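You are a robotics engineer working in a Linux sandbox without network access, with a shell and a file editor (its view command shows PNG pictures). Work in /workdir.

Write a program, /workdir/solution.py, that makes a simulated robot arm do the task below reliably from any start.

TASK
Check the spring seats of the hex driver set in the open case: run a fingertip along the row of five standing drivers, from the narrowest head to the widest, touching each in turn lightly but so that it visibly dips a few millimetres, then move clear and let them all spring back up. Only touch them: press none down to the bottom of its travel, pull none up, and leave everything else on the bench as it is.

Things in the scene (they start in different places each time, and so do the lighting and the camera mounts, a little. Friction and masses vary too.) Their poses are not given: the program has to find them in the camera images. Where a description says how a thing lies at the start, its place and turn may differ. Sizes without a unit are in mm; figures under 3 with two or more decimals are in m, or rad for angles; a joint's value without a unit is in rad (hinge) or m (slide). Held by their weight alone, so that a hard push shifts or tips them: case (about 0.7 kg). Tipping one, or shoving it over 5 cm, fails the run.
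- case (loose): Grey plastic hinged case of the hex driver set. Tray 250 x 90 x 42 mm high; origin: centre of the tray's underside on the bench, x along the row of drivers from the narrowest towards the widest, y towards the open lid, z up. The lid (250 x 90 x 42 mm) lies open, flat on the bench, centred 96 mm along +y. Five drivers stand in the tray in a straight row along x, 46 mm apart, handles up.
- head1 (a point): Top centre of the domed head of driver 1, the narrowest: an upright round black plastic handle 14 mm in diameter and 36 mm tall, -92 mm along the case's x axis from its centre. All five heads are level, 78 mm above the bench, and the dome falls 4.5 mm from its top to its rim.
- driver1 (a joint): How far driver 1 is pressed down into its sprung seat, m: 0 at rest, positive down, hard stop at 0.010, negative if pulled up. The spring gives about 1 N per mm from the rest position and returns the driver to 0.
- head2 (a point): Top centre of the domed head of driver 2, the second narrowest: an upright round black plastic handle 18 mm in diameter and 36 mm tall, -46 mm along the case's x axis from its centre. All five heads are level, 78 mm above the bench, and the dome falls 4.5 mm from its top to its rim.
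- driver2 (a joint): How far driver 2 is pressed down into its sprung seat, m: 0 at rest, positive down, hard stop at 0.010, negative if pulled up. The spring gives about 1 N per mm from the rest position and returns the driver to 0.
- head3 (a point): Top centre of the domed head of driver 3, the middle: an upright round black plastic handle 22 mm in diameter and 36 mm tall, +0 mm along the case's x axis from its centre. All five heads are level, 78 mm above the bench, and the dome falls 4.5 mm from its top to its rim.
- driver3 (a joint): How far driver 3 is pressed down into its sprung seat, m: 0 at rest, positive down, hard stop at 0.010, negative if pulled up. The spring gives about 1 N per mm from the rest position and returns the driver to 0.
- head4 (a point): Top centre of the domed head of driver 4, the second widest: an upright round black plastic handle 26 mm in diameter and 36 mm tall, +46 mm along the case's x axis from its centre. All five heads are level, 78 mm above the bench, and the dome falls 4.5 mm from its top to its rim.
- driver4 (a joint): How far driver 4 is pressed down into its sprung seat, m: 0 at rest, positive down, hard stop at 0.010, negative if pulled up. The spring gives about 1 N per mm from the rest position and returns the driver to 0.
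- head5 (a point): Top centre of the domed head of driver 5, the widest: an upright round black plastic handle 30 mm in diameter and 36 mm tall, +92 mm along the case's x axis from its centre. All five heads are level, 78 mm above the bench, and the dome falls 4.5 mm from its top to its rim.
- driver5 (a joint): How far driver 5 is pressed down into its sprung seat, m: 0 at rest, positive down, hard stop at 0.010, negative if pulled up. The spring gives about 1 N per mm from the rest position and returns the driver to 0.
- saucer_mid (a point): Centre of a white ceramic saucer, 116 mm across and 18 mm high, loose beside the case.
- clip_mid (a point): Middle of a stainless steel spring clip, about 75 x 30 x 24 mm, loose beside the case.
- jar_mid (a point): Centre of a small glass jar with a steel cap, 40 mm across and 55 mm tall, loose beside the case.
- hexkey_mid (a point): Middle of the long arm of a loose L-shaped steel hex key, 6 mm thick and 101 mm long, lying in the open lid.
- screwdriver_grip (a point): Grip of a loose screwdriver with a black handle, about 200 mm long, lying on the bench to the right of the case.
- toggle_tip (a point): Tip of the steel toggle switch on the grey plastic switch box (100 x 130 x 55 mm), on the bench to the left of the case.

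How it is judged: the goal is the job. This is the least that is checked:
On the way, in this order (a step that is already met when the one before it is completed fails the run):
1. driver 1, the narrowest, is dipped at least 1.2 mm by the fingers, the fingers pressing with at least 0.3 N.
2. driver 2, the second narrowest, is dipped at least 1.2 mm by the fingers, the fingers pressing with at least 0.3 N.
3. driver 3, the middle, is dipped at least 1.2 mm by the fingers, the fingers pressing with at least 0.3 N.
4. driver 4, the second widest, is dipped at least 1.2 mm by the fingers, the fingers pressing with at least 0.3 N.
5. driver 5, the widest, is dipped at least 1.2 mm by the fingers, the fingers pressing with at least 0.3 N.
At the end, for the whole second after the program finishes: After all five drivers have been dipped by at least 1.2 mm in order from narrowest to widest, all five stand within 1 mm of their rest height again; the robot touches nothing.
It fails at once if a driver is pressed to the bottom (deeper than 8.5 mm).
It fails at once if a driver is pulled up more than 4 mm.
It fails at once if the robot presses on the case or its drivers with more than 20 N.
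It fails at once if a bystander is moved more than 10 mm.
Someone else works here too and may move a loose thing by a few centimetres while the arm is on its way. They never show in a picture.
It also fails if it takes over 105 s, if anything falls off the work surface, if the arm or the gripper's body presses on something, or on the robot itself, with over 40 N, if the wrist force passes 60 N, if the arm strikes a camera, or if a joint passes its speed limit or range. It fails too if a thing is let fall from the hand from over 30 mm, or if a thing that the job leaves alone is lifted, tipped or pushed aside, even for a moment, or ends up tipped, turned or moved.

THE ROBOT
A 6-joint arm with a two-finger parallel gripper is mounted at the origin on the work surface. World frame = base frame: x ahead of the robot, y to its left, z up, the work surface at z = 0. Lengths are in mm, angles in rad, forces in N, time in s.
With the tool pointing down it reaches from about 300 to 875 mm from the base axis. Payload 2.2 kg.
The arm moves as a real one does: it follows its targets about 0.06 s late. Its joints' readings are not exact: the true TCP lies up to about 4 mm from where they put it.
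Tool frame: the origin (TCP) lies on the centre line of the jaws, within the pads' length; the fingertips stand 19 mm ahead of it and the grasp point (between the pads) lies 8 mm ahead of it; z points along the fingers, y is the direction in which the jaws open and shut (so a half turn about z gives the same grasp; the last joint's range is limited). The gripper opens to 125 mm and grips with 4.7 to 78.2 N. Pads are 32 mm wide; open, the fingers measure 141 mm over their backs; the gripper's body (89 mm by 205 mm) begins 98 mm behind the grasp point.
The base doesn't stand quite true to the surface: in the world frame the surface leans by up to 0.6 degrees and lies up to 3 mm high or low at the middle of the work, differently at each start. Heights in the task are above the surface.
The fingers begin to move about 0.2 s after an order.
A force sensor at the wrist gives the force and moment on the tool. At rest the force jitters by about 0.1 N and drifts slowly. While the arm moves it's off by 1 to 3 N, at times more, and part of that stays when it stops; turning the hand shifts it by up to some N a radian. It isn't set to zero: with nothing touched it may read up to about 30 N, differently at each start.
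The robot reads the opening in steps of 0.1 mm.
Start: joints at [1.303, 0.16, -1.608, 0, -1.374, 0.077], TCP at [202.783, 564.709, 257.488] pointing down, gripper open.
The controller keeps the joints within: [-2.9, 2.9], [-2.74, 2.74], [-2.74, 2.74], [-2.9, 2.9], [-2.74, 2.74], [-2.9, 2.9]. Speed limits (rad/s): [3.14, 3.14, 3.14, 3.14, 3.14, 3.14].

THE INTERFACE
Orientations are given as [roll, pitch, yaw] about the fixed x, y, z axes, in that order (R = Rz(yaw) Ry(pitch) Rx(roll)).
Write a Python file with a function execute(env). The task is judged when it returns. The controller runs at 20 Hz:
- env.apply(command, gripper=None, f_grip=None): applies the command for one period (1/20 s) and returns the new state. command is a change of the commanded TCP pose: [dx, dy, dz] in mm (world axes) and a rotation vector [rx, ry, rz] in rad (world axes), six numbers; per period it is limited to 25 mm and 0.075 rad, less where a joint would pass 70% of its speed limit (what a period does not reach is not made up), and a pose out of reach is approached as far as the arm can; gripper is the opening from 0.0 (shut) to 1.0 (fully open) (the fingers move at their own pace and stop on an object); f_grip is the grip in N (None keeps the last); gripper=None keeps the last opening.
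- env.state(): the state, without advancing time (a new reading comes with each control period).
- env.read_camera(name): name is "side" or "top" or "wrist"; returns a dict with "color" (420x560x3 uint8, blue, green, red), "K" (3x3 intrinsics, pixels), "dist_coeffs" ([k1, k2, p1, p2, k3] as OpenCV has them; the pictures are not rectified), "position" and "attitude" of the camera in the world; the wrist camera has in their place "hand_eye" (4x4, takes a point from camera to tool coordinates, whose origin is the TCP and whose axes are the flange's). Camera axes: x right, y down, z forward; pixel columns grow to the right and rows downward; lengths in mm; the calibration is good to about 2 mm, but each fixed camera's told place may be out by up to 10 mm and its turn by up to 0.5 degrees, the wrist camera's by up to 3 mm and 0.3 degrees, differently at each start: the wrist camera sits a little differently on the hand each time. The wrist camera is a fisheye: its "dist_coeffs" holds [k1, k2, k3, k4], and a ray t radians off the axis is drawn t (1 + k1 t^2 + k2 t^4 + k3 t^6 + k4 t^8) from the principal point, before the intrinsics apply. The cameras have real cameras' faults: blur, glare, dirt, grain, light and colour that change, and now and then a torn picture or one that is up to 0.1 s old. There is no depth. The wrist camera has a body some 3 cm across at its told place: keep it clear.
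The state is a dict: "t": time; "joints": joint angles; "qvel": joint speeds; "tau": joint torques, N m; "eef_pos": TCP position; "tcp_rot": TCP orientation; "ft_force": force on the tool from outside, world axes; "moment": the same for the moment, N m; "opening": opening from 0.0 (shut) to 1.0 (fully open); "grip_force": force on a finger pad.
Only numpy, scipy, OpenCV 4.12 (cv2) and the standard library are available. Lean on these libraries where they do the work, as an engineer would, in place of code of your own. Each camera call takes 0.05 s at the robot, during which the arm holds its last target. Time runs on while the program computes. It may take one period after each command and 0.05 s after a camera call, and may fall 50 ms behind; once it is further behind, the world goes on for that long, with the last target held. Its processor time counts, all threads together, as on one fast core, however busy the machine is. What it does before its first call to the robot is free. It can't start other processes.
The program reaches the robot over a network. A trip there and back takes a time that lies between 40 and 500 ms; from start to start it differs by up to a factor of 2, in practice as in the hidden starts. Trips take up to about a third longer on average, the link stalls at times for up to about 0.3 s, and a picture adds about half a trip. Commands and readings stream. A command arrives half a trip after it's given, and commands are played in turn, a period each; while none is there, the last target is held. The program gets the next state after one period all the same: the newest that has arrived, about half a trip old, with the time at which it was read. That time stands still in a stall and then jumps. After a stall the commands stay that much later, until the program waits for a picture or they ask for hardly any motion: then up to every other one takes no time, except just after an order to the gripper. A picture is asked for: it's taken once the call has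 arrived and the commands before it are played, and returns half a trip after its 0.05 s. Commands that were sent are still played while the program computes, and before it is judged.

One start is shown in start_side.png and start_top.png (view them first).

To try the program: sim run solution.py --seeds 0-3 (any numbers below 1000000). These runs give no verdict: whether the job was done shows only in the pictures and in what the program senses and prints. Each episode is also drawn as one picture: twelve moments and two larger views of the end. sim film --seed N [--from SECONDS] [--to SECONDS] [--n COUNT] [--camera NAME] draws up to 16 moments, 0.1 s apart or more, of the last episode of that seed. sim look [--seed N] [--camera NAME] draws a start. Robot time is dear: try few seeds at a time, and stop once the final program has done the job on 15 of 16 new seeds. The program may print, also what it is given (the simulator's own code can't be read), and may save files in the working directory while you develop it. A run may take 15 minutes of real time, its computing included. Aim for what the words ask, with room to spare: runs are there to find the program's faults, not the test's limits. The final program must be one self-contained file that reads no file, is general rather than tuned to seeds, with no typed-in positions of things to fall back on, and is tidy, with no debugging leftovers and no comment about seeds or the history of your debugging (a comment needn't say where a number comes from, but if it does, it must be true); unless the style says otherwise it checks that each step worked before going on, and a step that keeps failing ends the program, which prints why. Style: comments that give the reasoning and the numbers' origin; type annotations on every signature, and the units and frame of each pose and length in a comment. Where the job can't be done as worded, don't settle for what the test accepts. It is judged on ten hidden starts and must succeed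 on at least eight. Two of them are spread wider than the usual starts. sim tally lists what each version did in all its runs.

View /workdir/start_side.png

View /workdir/start_top.png

```bash
cd /workdir; ls -la; sim --help; sim run --help; sim look --help; sim film --help; nproc; python3 -V
```

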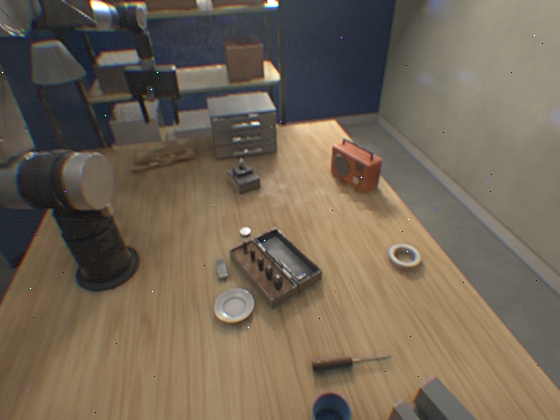

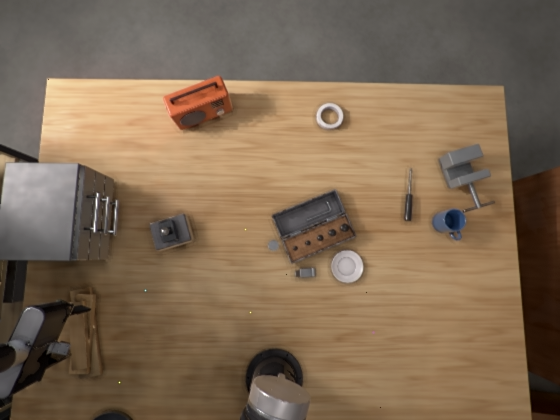

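```text
total 548
drwxr-xr-x  3 agent agent   4096 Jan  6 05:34 .
drwxr-xr-x 23 root  root    4096 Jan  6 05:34 ..
drwxr-xr-x  2 agent agent   4096 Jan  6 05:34 pics
-rw-r--r--  1 agent agent 323134 Jan  1  1970 start_side.png
-rw-r--r--  1 agent agent 223199 Jan  1  1970 start_top.png
usage: sim [-h] {run,look,film,tally} ...

positional arguments:
  {run,look,film,tally}

options:
  -h, --help            show this help message and exit
usage: sim run [-h] [--seeds SEEDS] [--film] program

positional arguments:
  program

options:
  -h, --help     show this help message and exit
  --seeds SEEDS
  --film
usage: sim look [-h] [--seed SEED] [--camera CAMERA]

options:
  -h, --help       show this help message and exit
  --seed SEED
  --camera CAMERA
usage: sim film [-h] [--seed SEED] [--from START] [--to STOP] [--n N]
                [--camera CAMERA]

options:
  -h, --help       show this help message and exit
  --seed SEED
  --from START
  --to STOP
  --n N
  --camera CAMERA
4
Python 3.13.15
```

```bash
cd /workdir; for s in 1 2 3 4 5 6; do sim look --seed $s --camera top; done; sim look --seed 1 --camera wrist; ls pics; sim tally
```

```text
picture: /workdir/pics/look_1.png
picture: /workdir/pics/look_2.png
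picture: /workdir/pics/look_3.png
picture: /workdir/pics/look_4.png
picture: /workdir/pics/look_5.png
picture: /workdir/pics/look_6.png
picture: /workdir/pics/look_7.png
look_1.png
look_2.png
look_3.png
look_4.png
look_5.png
look_6.png
look_7.png
no runs yet
```

```bash
cd /workdir; python3 -c "
import cv2,numpy as np
I=[cv2.imread(f'pics/look_{i}.png') for i in range(1,7)]
print([i.shape for i in I])
cv2.imwrite('m.png',np.vstack([np.hstack(I[:3]),np.hstack(I[3:])]))"
```

View /workdir/m.png

View /workdir/pics/look_7.png

```text
[(420, 560, 3), (420, 560, 3), (420, 560, 3), (420, 560, 3), (420, 560, 3), (420, 560, 3)]
```

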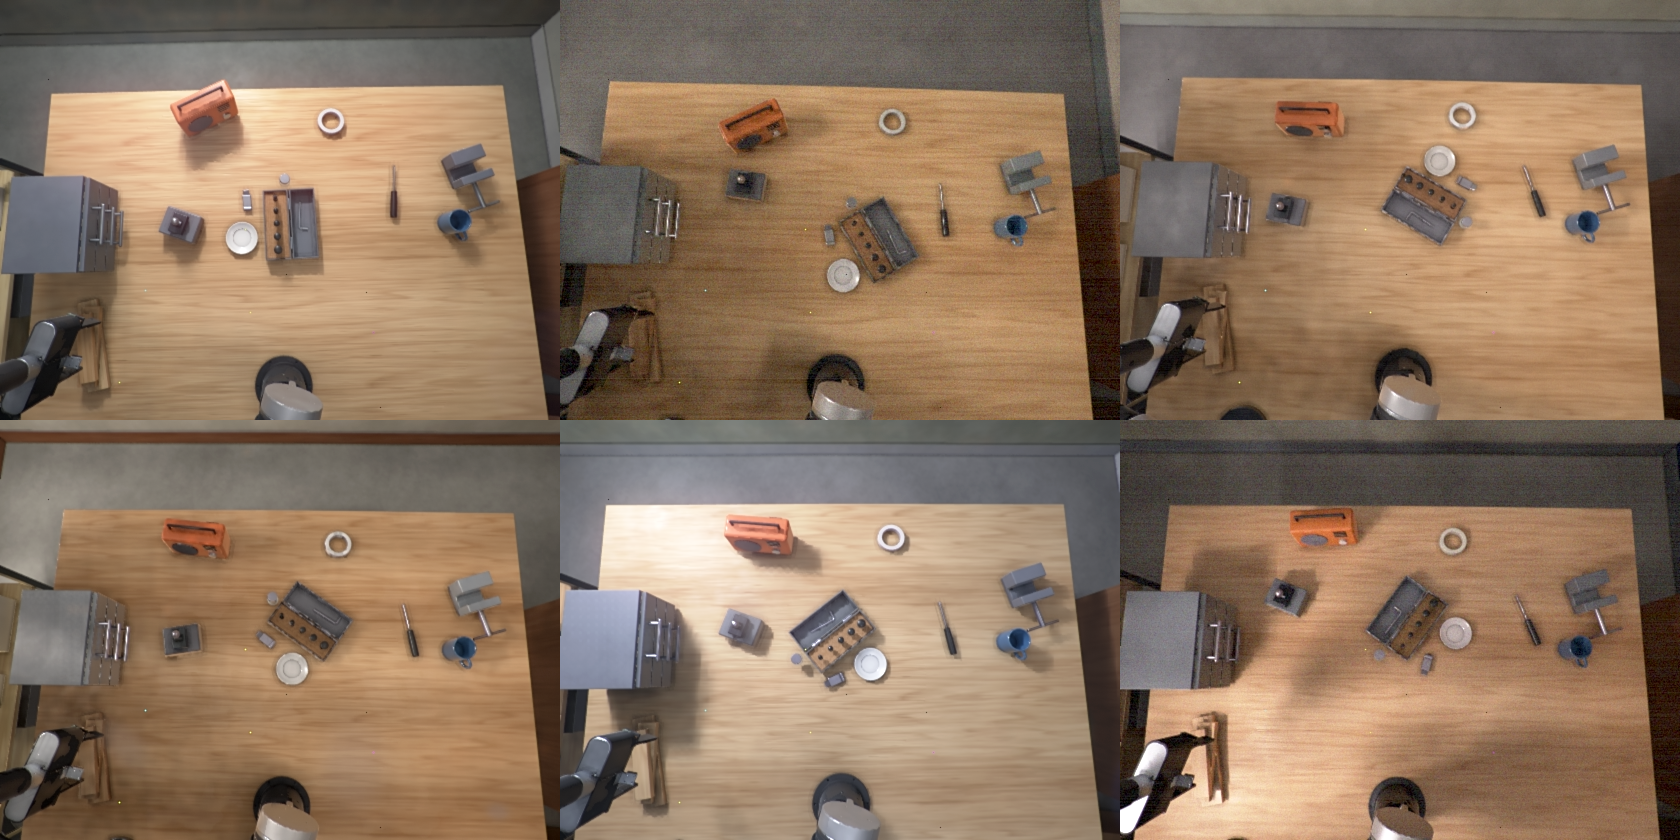

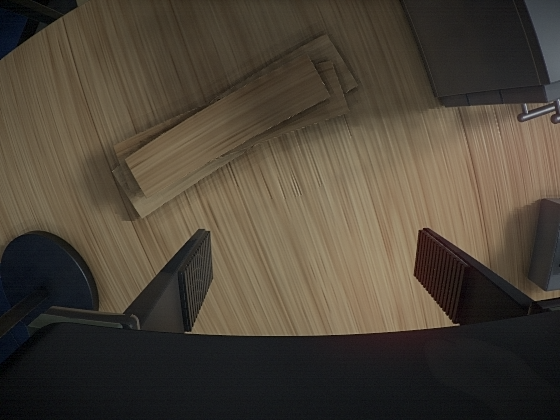

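```bash
cd /workdir; mkdir -p dev data; cat > dev/probe0.py <<'E'
import numpy as np, pickle, time
from scipy.spatial.transform import Rotation as Ro
def execute(env):
    np.set_printoptions(precision=4,suppress=True)
    s=env.state(); print(s)
    D={}
    for n in ['top','side','wrist']:
        c=env.read_camera(n); D[n]=c
        print(n,{k:v for k,v in c.items() if k!='color'}, env.state()['t'])
    s=env.state()
    p=np.array(s['eef_pos'],float); R=Ro.from_euler('xyz',s['tcp_rot'])
    def go(q,Rq,T):
        nonlocal p,R
        n=int(T*20); rv=(Rq*R.inv()).as_rotvec(); d=q-p; u0=0
        for i in range(1,n+1):
            x=i/n;u=x*x*(3-2*x)
            s=env.apply(np.r_[d*(u-u0),rv*(u-u0)],gripper=0.0); u0=u
        p=q;R=Rq
        for i in range(20):
            s=env.apply(np.zeros(6))
            if i%3==0: print(s['t'],np.array(s['eef_pos'])-p,np.array(s['ft_force']),s['opening'])
        print(s['joints'],s['tcp_rot'])
    V=[]
    y0=s['tcp_rot'][2]
    for q,yaw in [((480,-30,260),y0-1.226),((520,-30,160),y0-1.226),((520,-30,160),y0-1.226+1.57)]:
        go(np.array(q,float),Ro.from_euler('xyz',[np.pi,0,yaw]),3)
        V.append((env.read_camera('wrist'),env.state()))
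    D['V']=V
    pickle.dump(D,open(f'/workdir/data/p0_{int(time.time()*1000)}.pkl','wb'))
E
sim run dev/probe0.py --seeds 0; ls data
```

```text
seed 0: ran (16.27 s)
  peaks (forces smoothed over 0.04 s; joint_speed as a share of its limit): {'wrist_N': 1.16, 'joint_speed': 0.25}
  printed:
    {'t': 0.0, 'joints': array([ 1.3028,  0.1665, -1.6079,  0.0025, -1.3738,  0.0767]), 'qvel': array([ 0.0023, -0.0009, -0.0023, -0.0001, -0.0019,  0.0002]), 'tau': array([ -0.0151, -40.2143,  33.8863,  -1.8311,   0.0475,   0.0022]), 'eef_pos': array([201.7143, 564.3329, 253.4491]), 'tcp_rot': array([-3.1397,  0.0068,  1.2256]), 'ft_force': array([  5.0753,   9.8951, -16.5832]), 'moment': array([ 0.2425, -0.3065, -0.1075]), 'grip_force': 0.0, 'opening': 1.0001599488163784}
    top {'K': array([[341.2937,   0.    , 281.1888],
           [  0.    , 340.9525, 210.3487],
           [  0.    ,   0.    ,   1.    ]]), 'dist_coeffs': array([-0.0533,  0.0613,  0.0001,  0.0002, -0.0203]), 'position': array([ 430.9807,  -13.7723, 1225.0848]), 'attitude': array([-2.9959,  0.004 , -1.581 ])} 0.3417
    side {'K': array([[343.1137,   0.    , 284.5138],
           [  0.    , 342.6762, 216.3688],
           [  0.    ,   0.    ,   1.    ]]), 'dist_coeffs': array([-0.0497,  0.0605,  0.0004,  0.0007, -0.0203]), 'position': array([ 431.3257, -871.577 ,  816.3844]), 'attitude': array([-2.2603, -0.0021, -0.1851])} 0.8167
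    wrist {'K': array([[366.8875,   0.    , 279.5   ],
           [  0.    , 366.625 , 209.5   ],
           [  0.    ,   0.    ,   1.    ]]), 'dist_coeffs': array([-0.012,  0.   ,  0.   ,  0.   ]), 'hand_eye': array([[  -0.0011,   -0.9735,   -0.2287,   74.1406],
           [   1.    ,   -0.0014,    0.0009,  -24.4333],
           [  -0.0012,   -0.2287,    0.9735, -186.3188],
           [   0.    ,    0.    ,    0.    ,    1.    ]])} 1.3083
    4.35 [-9.2209 17.4592  4.2192] [  5.838    8.2391 -17.1744] 0.004158669225847728
    4.5 [-2.1587  4.7499  4.1525] [  6.1781   8.9512 -16.9102] 0.004158669225847728
    4.6583 [ 0.6796 -0.0766  3.9365] [  5.9371   8.8133 -16.5295] 0.004158669225847728
    4.8 [ 0.7934 -0.0084  4.0329] [  5.9077   9.1875 -16.6628] 0.004158669225847728
    4.9583 [0.7858 0.1739 4.0666] [  5.5401   9.4718 -16.6239] 0.004158669225847728
    5.1 [0.9995 0.1988 4.2017] [  5.6341   9.3939 -16.7695] 0.004158669225847728
    5.2583 [0.944  0.2988 4.026 ] [  5.622    9.2893 -16.5034] 0.004158669225847728
    [ 0.0354 -0.1434 -1.9012 -0.0021 -1.3772  0.036 ] [ 3.1397 -0.0066 -0.0002]
    8.8667 [-0.1518  0.3572  6.8451] [  5.4853   9.4043 -16.9619] 0.004158669225847728
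    9.0167 [0.6641 0.3602 4.7078] [  5.6982   9.3125 -16.3501] 0.004158669225847728
    9.1667 [0.9644 0.3625 3.9362] [  5.6469   9.259  -16.5573] 0.004158669225847728
    9.3167 [0.9969 0.3573 3.9759] [  5.6216   9.2394 -16.6875] 0.004158669225847728
    9.45 [1.033  0.362  4.0101] [  5.6918   9.3066 -16.5503] 0.004158669225847728
    9.6083 [1.021  0.3582 3.9977] [  5.8618   9.2175 -16.3902] 0.004158669225847728
    9.7667 [0.9981 0.3641 3.9734] [  5.3771   9.3387 -16.3806] 0.004158669225847728
    [ 0.0328  0.0322 -1.9251 -0.0022 -1.1777  0.0337] [ 3.1397 -0.0067  0.    ]
    13.3667 [0.4635 0.1873 2.6894] [  4.9316  10.1676 -16.6599] 0.004158669225847728
    13.525 [0.583  0.2526 3.1729] [  4.8035  10.1297 -16.4781] 0.004158669225847728
    13.6667 [0.9267 0.2916 3.6786] [  5.1191   9.9338 -16.5908] 0.004158669225847728
    13.8167 [0.9897 0.3124 3.8497] [  5.1389   9.802  -16.5902] 0.004158669225847728
    13.975 [1.0178 0.3166 3.9348] [  4.7121   9.8927 -16.3496] 0.004158669225847728
    14.125 [1.0268 0.3211 3.9733] [  4.8628   9.9488 -16.6258] 0.004158669225847728
    14.275 [1.0294 0.3211 3.9886] [  4.983    9.8824 -16.485 ] 0.004158669225847728
    [ 0.0265  0.0371 -1.919   0.0072 -1.1834 -1.5463] [ 3.1397 -0.0067  1.5701]
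seed 0 drawn, picture: /workdir/pics/film_1_0.png
1 run
p0_1799213728937.pkl
```

```bash
cd /workdir; python3 -c "
import cv2,numpy as np,pickle,glob
D=pickle.load(open(glob.glob('data/p0*')[0],'rb'))
I=[v[0]['color'] for v in D['V']]+[D['top']['color']]
cv2.imwrite('m.png',cv2.resize(np.vstack([np.hstack(I[:2]),np.hstack(I[2:])]),None,fx=1.5,fy=1.5,interpolation=cv2.INTER_CUBIC))"
```

View /workdir/m.png

View /workdir/pics/film_1_0.png

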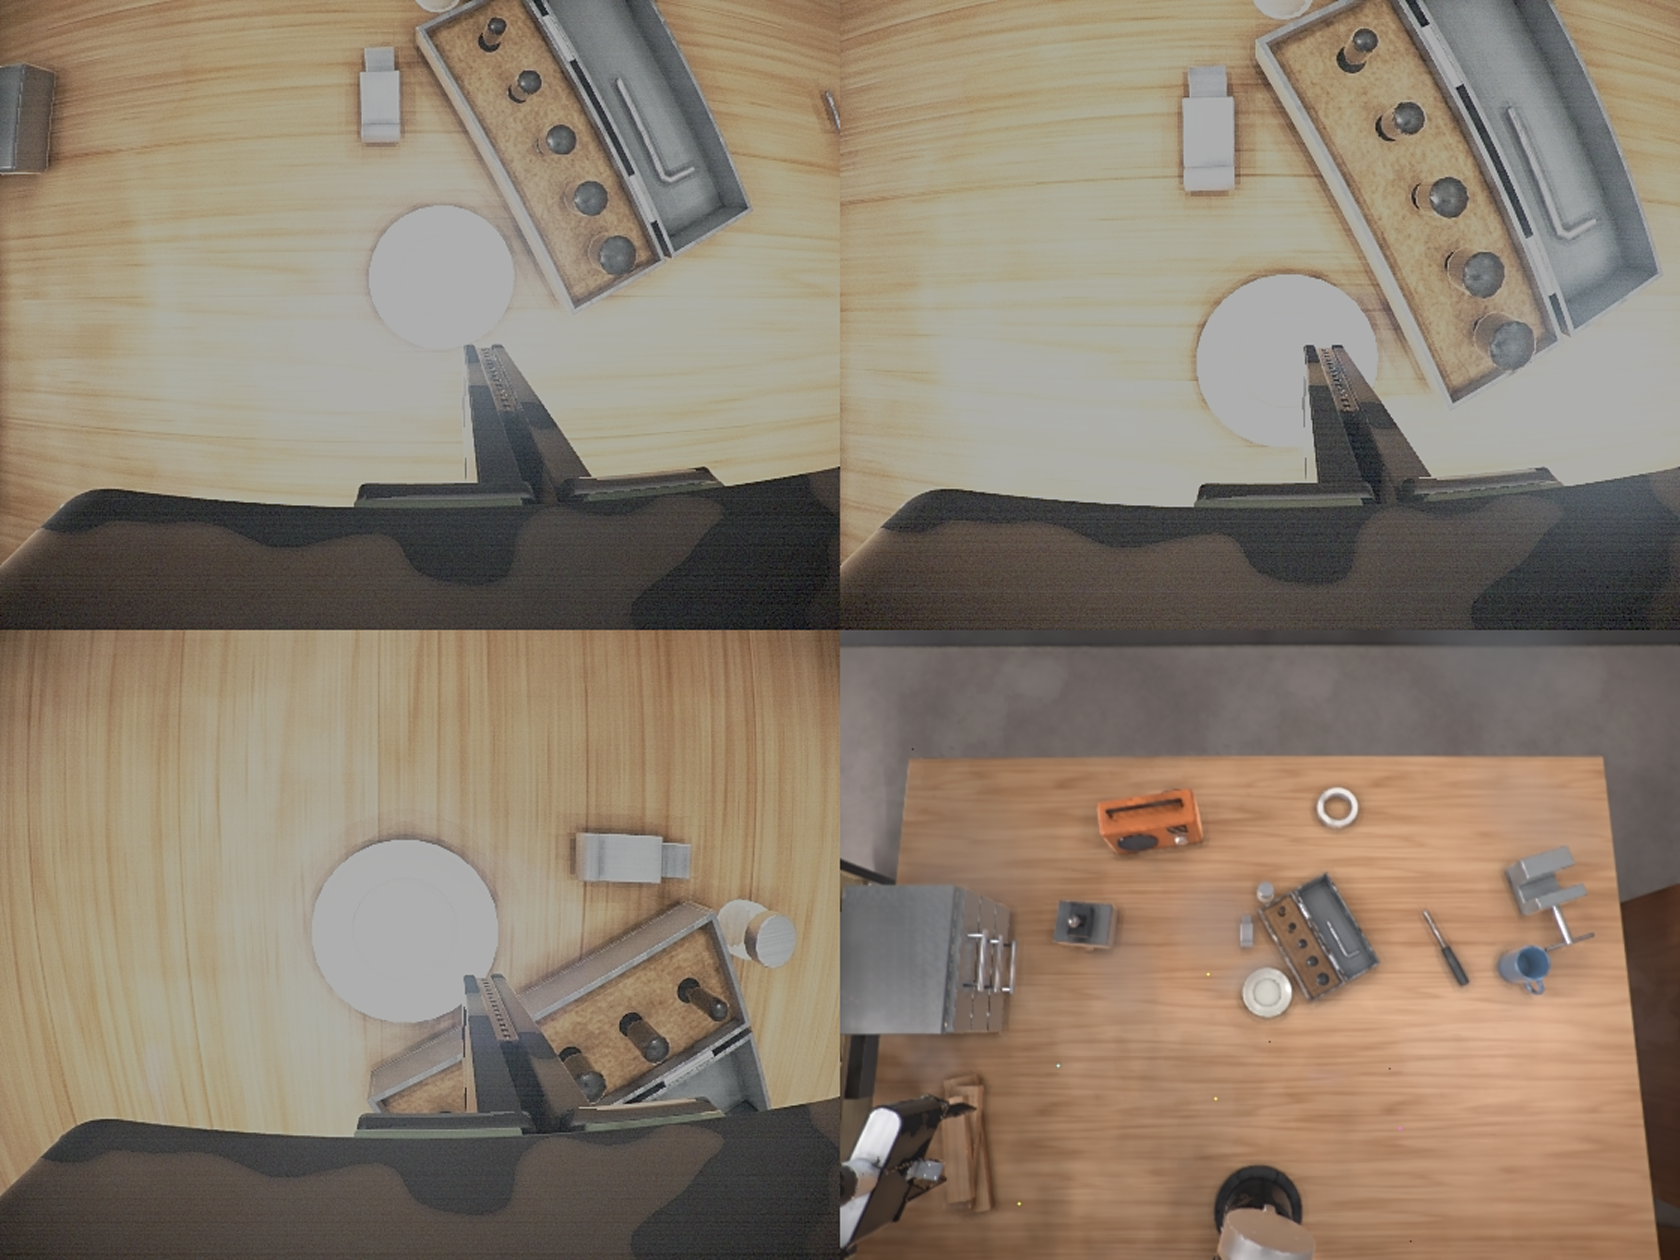

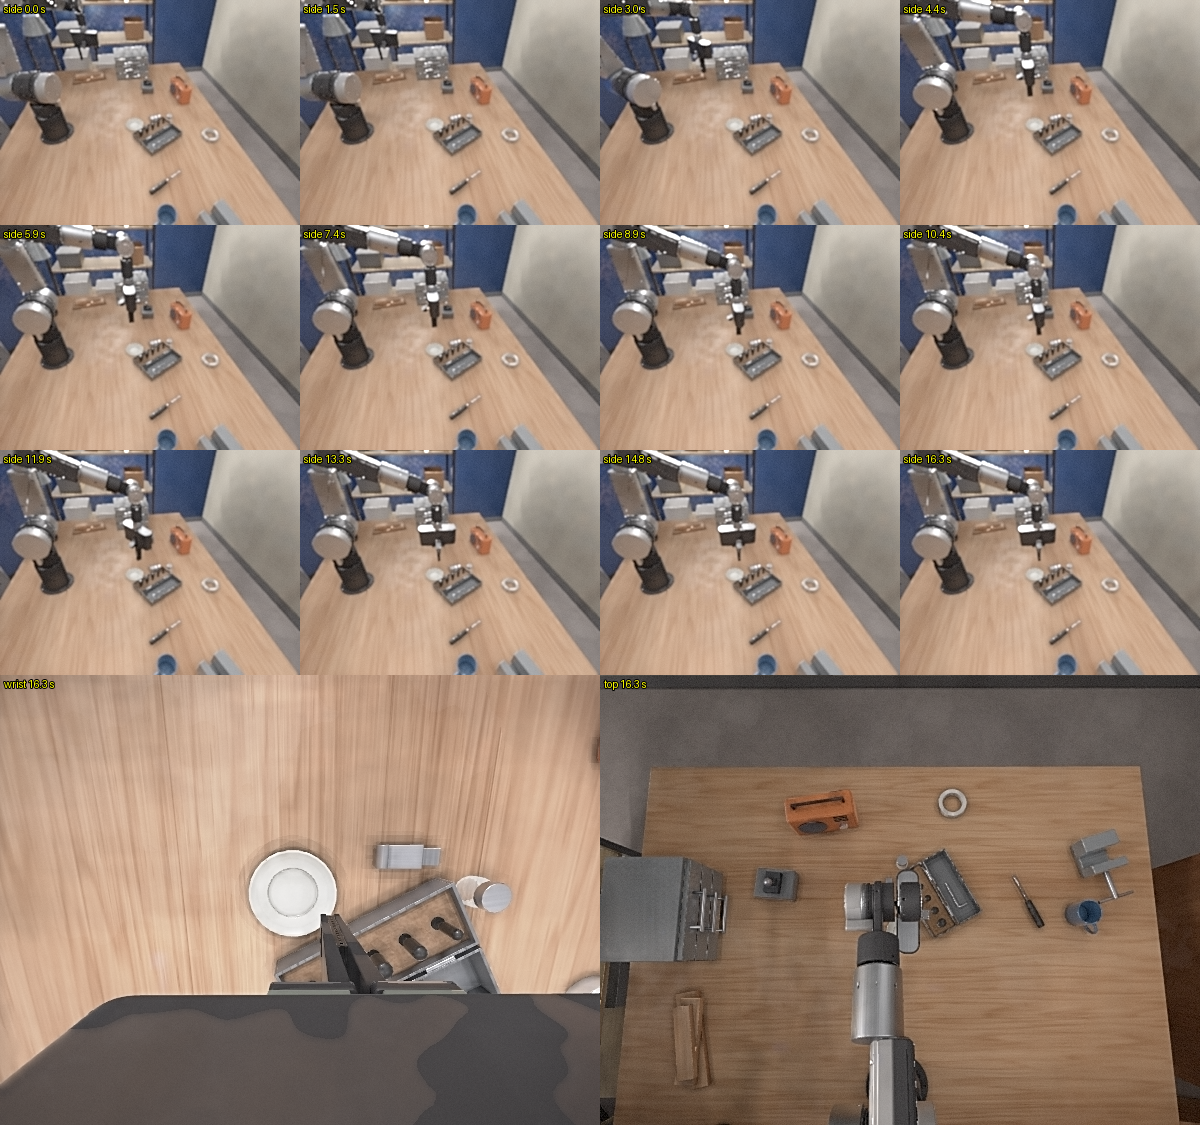

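```bash
cd /workdir; for s in $(seq 7 36); do sim look --seed $s --camera top; done | tail -1; python3 -c "
import cv2,numpy as np,pickle,glob
D=pickle.load(open(glob.glob('data/p0*')[0],'rb'))
a=D['V'][0][0]['color'][205:345,280:400]; b=D['V'][1][0]['color'][10:260,270:560]
a=cv2.resize(a,None,fx=6,fy=6,interpolation=cv2.INTER_CUBIC);b=cv2.resize(b,(int(290*3.36),840),interpolation=cv2.INTER_CUBIC)
cv2.imwrite('m.png',np.hstack([a,b]))
I=[cv2.imread(f'pics/look_{i}.png')[70:330,130:450] for i in range(8,38)]
cv2.imwrite('m2.png',np.vstack([np.hstack(I[i*6:i*6+6]) for i in range(5)]))"
```

View /workdir/m.png

View /workdir/m2.png

```text
picture: /workdir/pics/look_37.png
```

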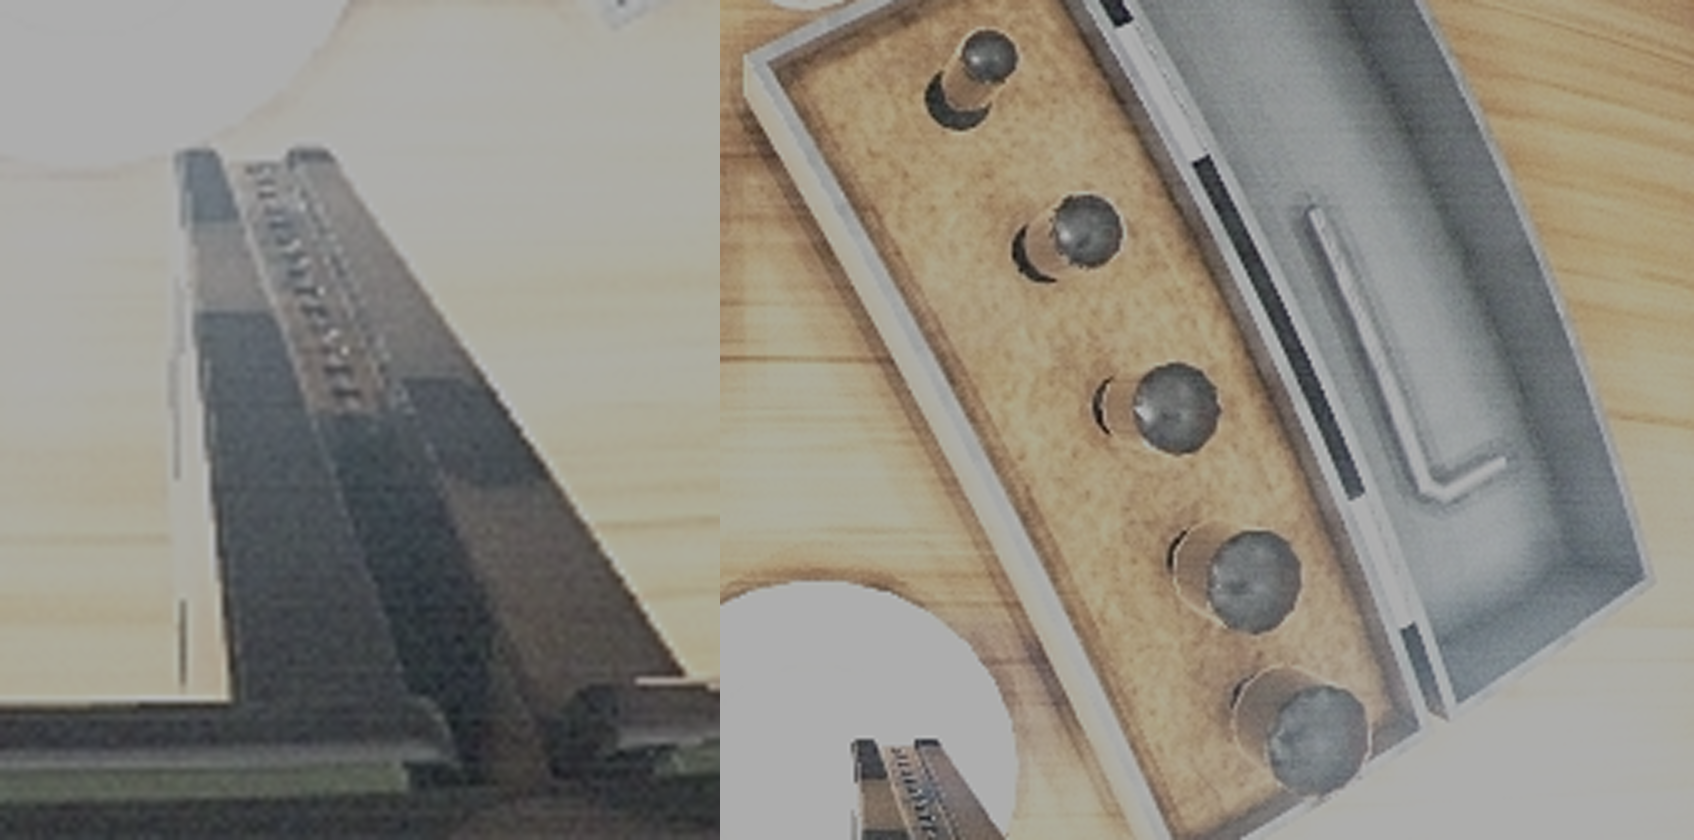

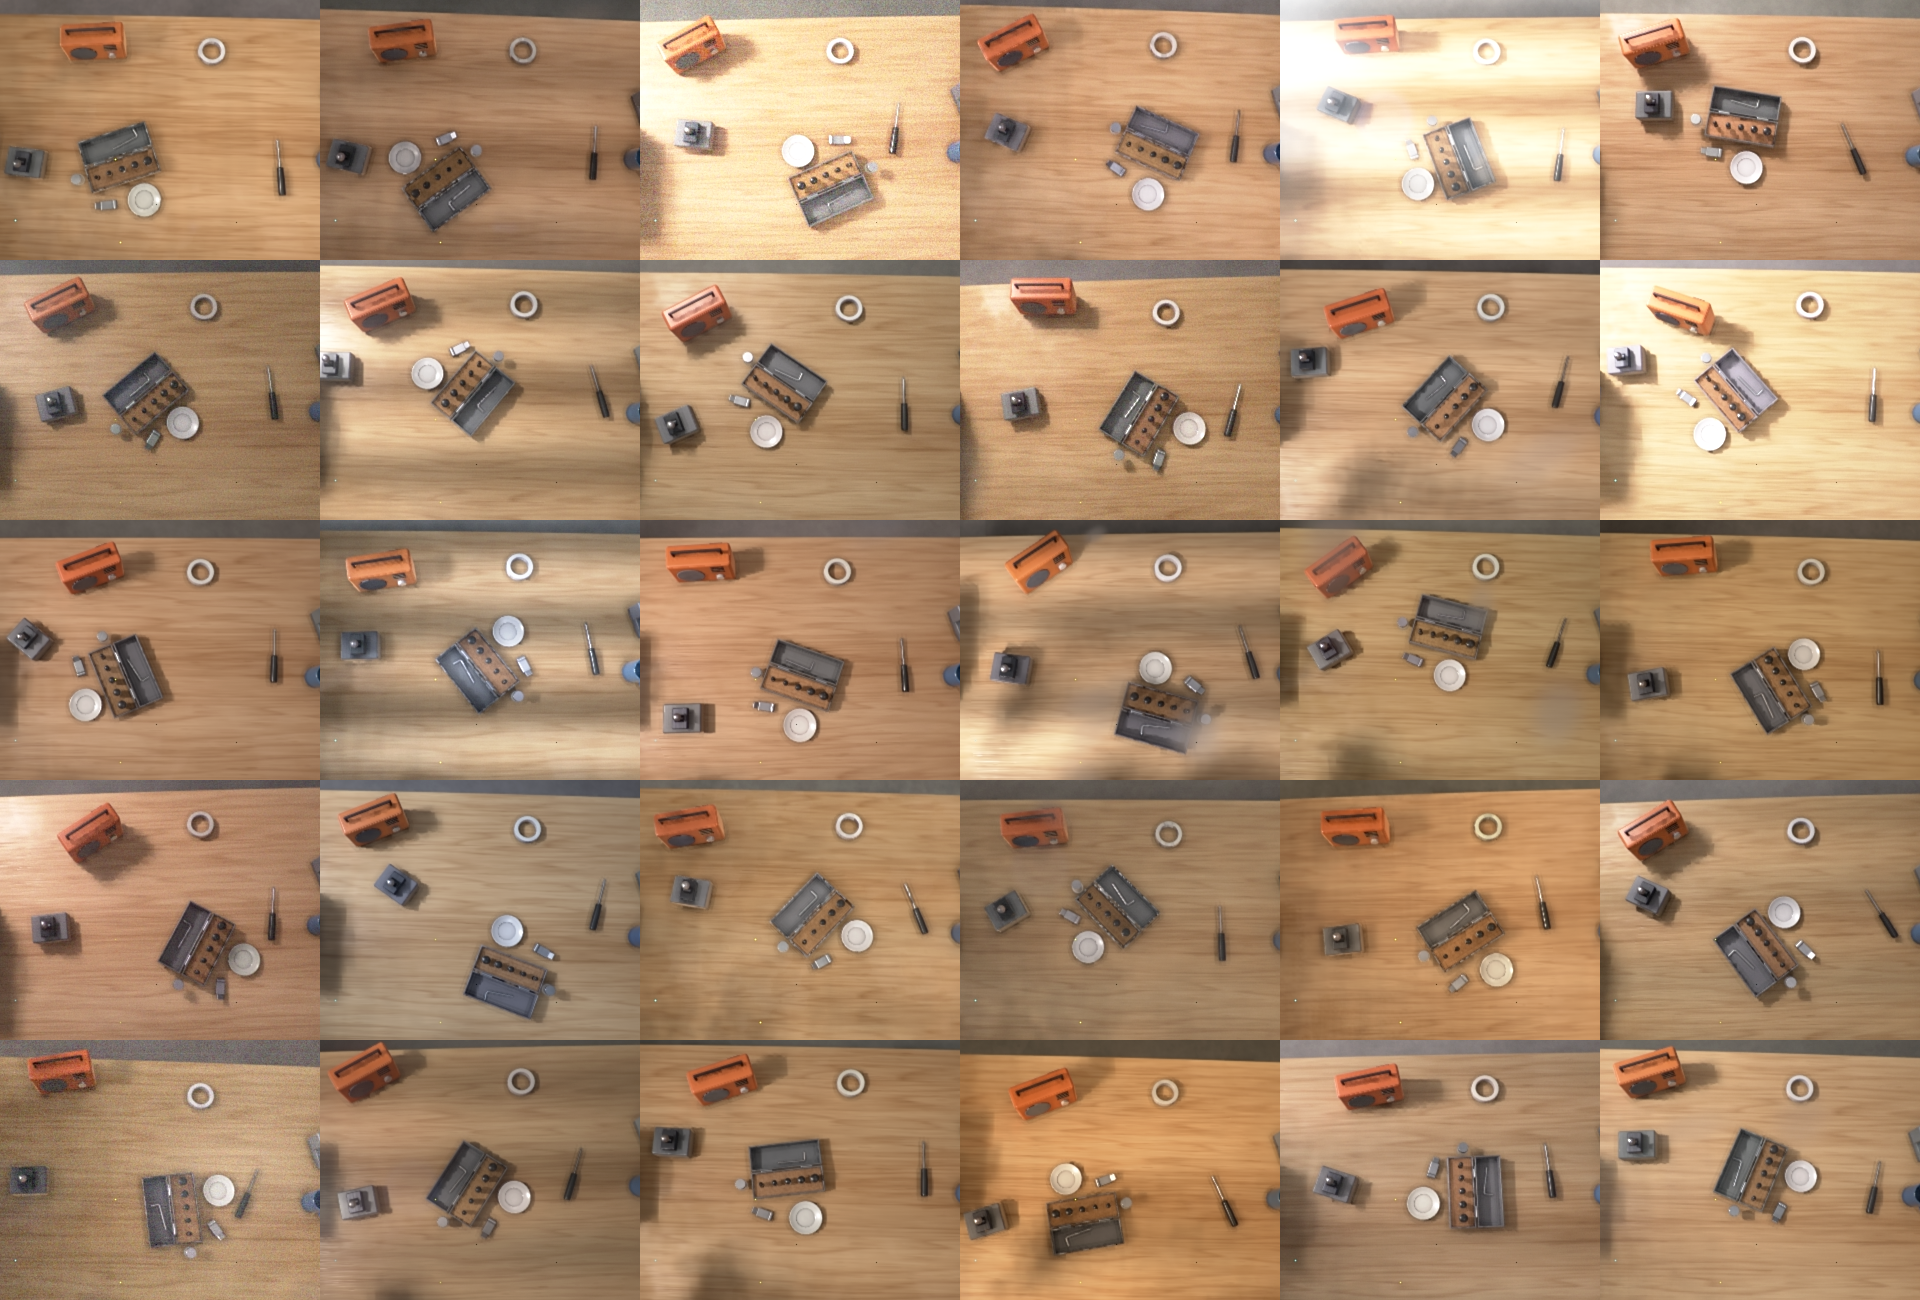

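```bash
cd /workdir; cat > solution.py <<'E'
"""Dip the five sprung hex drivers in turn, narrowest first, with the tip of the shut fingers.

Plan: the top camera finds the case; the wrist camera measures the row of heads; the fingertip
then travels low along the row and dips on each head, with the wrist force sensor as the depth
gauge (the seats give 1 N per mm).

Units are mm, rad, N and s. Poses are in the world (base) frame unless a comment says otherwise.
"""
from dataclasses import dataclass
from typing import Any

import cv2
import numpy as np
from scipy.ndimage import gaussian_filter1d, map_coordinates
from scipy.optimize import least_squares
from scipy.spatial.transform import Rotation

Array = np.ndarray

# --- The case, from the task's description (mm, case frame) ---
HEAD_X = np.array([-92.0, -46.0, 0.0, 46.0, 92.0])
HEAD_RADIUS = np.array([7.0, 9.0, 11.0, 13.0, 15.0])
HEAD_TOP = 78.0
DOME_FALL = 4.5
TRAY_LENGTH, TRAY_WIDTH, TRAY_HEIGHT = 250.0, 90.0, 42.0
LID_Y = 96.0

# --- The robot, from its description ---
PERIOD = 0.05                 # s
TIP_AHEAD = 19.0              # mm from the TCP to the fingertips, along tool z
REACH = (300.0, 875.0)        # mm from the base axis, tool pointing down


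class StepFailed(Exception):
    """A step did not work; the message says why."""


@dataclass
class Row:
    """The row of heads."""
    centre: Array             # top of the middle head: world x, y, z in mm
    yaw: float                # world heading from the narrowest to the widest, rad

    def heads(self) -> Array:
        """Tops of the five heads, 5 x 3, world mm."""
        return self.centre + np.outer(HEAD_X, [np.cos(self.yaw), np.sin(self.yaw), 0.0])


@dataclass
class View:
    """A picture with the calibration and pose of the camera that took it."""
    image: Array              # blue, green, red
    K: Array                  # pixels
    distortion: Array         # four numbers for the fisheye, five for a fixed camera
    rotation: Array           # 3 x 3, camera axes in the world
    position: Array           # world mm

    def project(self, points: Array) -> Array:
        """Pixels (..., 2) of world points (..., 3) in mm."""
        local = ((points - self.position) @ self.rotation).reshape(-1, 1, 3)
        model = cv2.fisheye if len(self.distortion) == 4 else cv2
        pixels = model.projectPoints(local, np.zeros(3), np.zeros(3), self.K, self.distortion)[0]
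        return pixels.reshape(*points.shape[:-1], 2)

    def plan(self, image: Array, corner: Array, size: tuple[int, int], step: float) -> Array:
        """`image` redrawn on the level plane through `corner` (world mm), `step` mm to a pixel.

        Columns run along world x and rows along world y; `size` is (columns, rows).
        """
        to_camera = self.rotation.T @ np.column_stack(
            [[step, 0.0, 0.0], [0.0, step, 0.0], corner - self.position])
        model = cv2.fisheye if len(self.distortion) == 4 else cv2
        # With a unit rotation, OpenCV takes a plan pixel to a ray by the inverse of this matrix.
        maps = model.initUndistortRectifyMap(
            self.K, self.distortion, np.linalg.inv(to_camera), np.eye(3), size, cv2.CV_32FC1)
        return cv2.remap(image, *maps, cv2.INTER_LINEAR, borderMode=cv2.BORDER_REPLICATE)


def case_template(step: float) -> Array:
    """The open case from above, `step` mm to a pixel, centred on the hinge, case x along columns.

    Two channels, both relative to the wooden bench: log brightness and warmth (log red / blue).
    """
    half = round(165.0 / step)  # the case's half diagonal is 156 mm, so it fits at any turn
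    x, y = np.meshgrid(*[np.arange(-half, half + 1) * step] * 2)
    y = y + LID_Y / 2
    template = np.zeros((*x.shape, 2), np.float32)
    wall = 6.0                  # mm of grey rim round the cork insert, as it looks from above
    template[(abs(x) < TRAY_LENGTH / 2) & (abs(y - LID_Y / 2) < (LID_Y + TRAY_WIDTH) / 2)] = (-0.7, -1.0)
    template[(abs(x) < TRAY_LENGTH / 2 - wall) & (abs(y) < TRAY_WIDTH / 2 - wall)] = (-0.5, 0.1)
    for head_x, radius in zip(HEAD_X, HEAD_RADIUS):
        template[np.hypot(x - head_x, y) < radius] = (-1.3, -0.7)
    return cv2.GaussianBlur(template, (0, 0), 1.0)


def find_case(view: View) -> tuple[Row, float]:
    """The row's rough pose from a top picture, and the match's correlation (1 is perfect).

    The lid lies on the case's +y side, so the match also tells which end is the narrow one.
    """
    step = 5.0
    corner = np.array([0.0, -REACH[1], TRAY_HEIGHT])
    size = (round((REACH[1] + 165.0) / step), round(2 * REACH[1] / step))
    smooth = cv2.GaussianBlur(cv2.medianBlur(view.image, 3), (0, 0), 0.6)
    log = np.log(view.plan(smooth, corner, size, step).astype(np.float32) + 8.0)
    features = [log.mean(axis=2), log[..., 2] - log[..., 0]]
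    template = case_template(step)
    half = len(template) // 2
    x, y = np.meshgrid(corner[0] + step * np.arange(half, size[0] - half),
                       corner[1] + step * np.arange(half, size[1] - half))
    unreachable = (np.hypot(x, y) < REACH[0]) | (np.hypot(x, y) > REACH[1])
    best = (-1.0, 0.0, 0.0, 0.0)
    for degrees in range(0, 360, 6):
        turn = cv2.getRotationMatrix2D((half, half), -degrees, 1.0)
        turned = cv2.split(cv2.warpAffine(template, turn, template.shape[:2]))
        score = sum(cv2.matchTemplate(f, t, cv2.TM_CCOEFF_NORMED) for f, t in zip(features, turned)) / 2
        score[unreachable] = -1.0
        i = np.unravel_index(score.argmax(), score.shape)
        best = max(best, (float(score[i]), x[i], y[i], np.radians(degrees)))
    match, hinge_x, hinge_y, yaw = best
    centre = [hinge_x + LID_Y / 2 * np.sin(yaw), hinge_y - LID_Y / 2 * np.cos(yaw), HEAD_TOP]
    return Row(np.array(centre), yaw), match
E
cat > dev/t_top.py <<'E'
import sys;sys.path.insert(0,'/workdir')
from solution import *
import pickle,glob,time
cv2.setNumThreads(1)
c=pickle.load(open(glob.glob('data/p0*')[0],'rb'))['top']
out=[]
for i in [*range(1,7),*range(8,38)]:
    im=cv2.imread(f'pics/look_{i}.png')
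    v=View(im,c['K'],c['dist_coeffs'],Rotation.from_euler('xyz',c['attitude']).as_matrix(),c['position'])
    t=time.time();r,m=find_case(v);print(i,r.centre.round(),round(np.degrees(r.yaw)),round(m,2),round(time.time()-t,2))
    p=v.project(r.heads());cx,cy=p[2].astype(int)
    cr=cv2.resize(im[cy-60:cy+60,cx-60:cx+60],None,fx=2,fy=2)
    for k,q in enumerate(p): cv2.circle(cr,tuple(((q-[cx-60,cy-60])*2).astype(int).tolist()),2+k,(0,255,0),1)
    out.append(cr)
cv2.imwrite('m.png',np.vstack([np.hstack(out[i*6:i*6+6]) for i in range(6)]))
E
python3 dev/t_top.py
```

View /workdir/m.png

```text
1 [555.   3.  78.] 180 0.76 0.1
2 [481. -98.  78.] 210 0.77 0.1
3 [ 667. -114.   78.] 60 0.84 0.1
4 [601. -82.  78.] 234 0.84 0.1
5 [566.  -8.  78.] 306 0.74 0.1
6 [627. -69.  78.] 324 0.84 0.1
8 [504.  90.  78.] 288 0.8 0.1
9 [479. 108.  78.] 126 0.78 0.1
10 [ 479. -125.   78.] 114 0.67 0.1
11 [ 551. -155.   78.] 246 0.83 0.1
12 [525. -59.  78.] 198 0.68 0.1
13 [648.  25.  78.] 258 0.66 0.1
14 [599. -22.  78.] 312 0.74 0.1
15 [667.  16.  78.] 138 0.75 0.1
16 [631.  43.  78.] 234 0.72 0.1
17 [ 536. -147.   78.] 330 0.75 0.1
18 [583. -96.  78.] 318 0.76 0.1
19 [613.  81.  78.] 222 0.63 0.1
20 [535. 124.  78.] 204 0.71 0.1
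21 [758. 390.  78.] 84 0.62 0.1
22 [509. -35.  78.] 252 0.76 0.1
23 [ 456. -175.   78.] 72 0.75 0.1
24 [683. -65.  78.] 258 0.75 0.1
25 [ 524. -117.   78.] 30 0.73 0.1
26 [ 501. -212.   78.] 330 0.79 0.1
27 [ 434. -145.   78.] 66 0.79 0.1
28 [ 598. -121.   78.] 318 0.74 0.1
29 [628.   6.  78.] 222 0.78 0.1
30 [ 528. -134.   78.] 300 0.76 0.1
31 [523. -64.  78.] 36 0.68 0.1
32 [ 510. -128.   78.] 6 0.75 0.1
33 [572. -34.  78.] 324 0.75 0.1
34 [602.  -0.  78.] 276 0.77 0.1
35 [503.  90.  78.] 96 0.78 0.1
36 [ 565. -117.   78.] 180 0.7 0.1
37 [625. -54.  78.] 336 0.78 0.1
```

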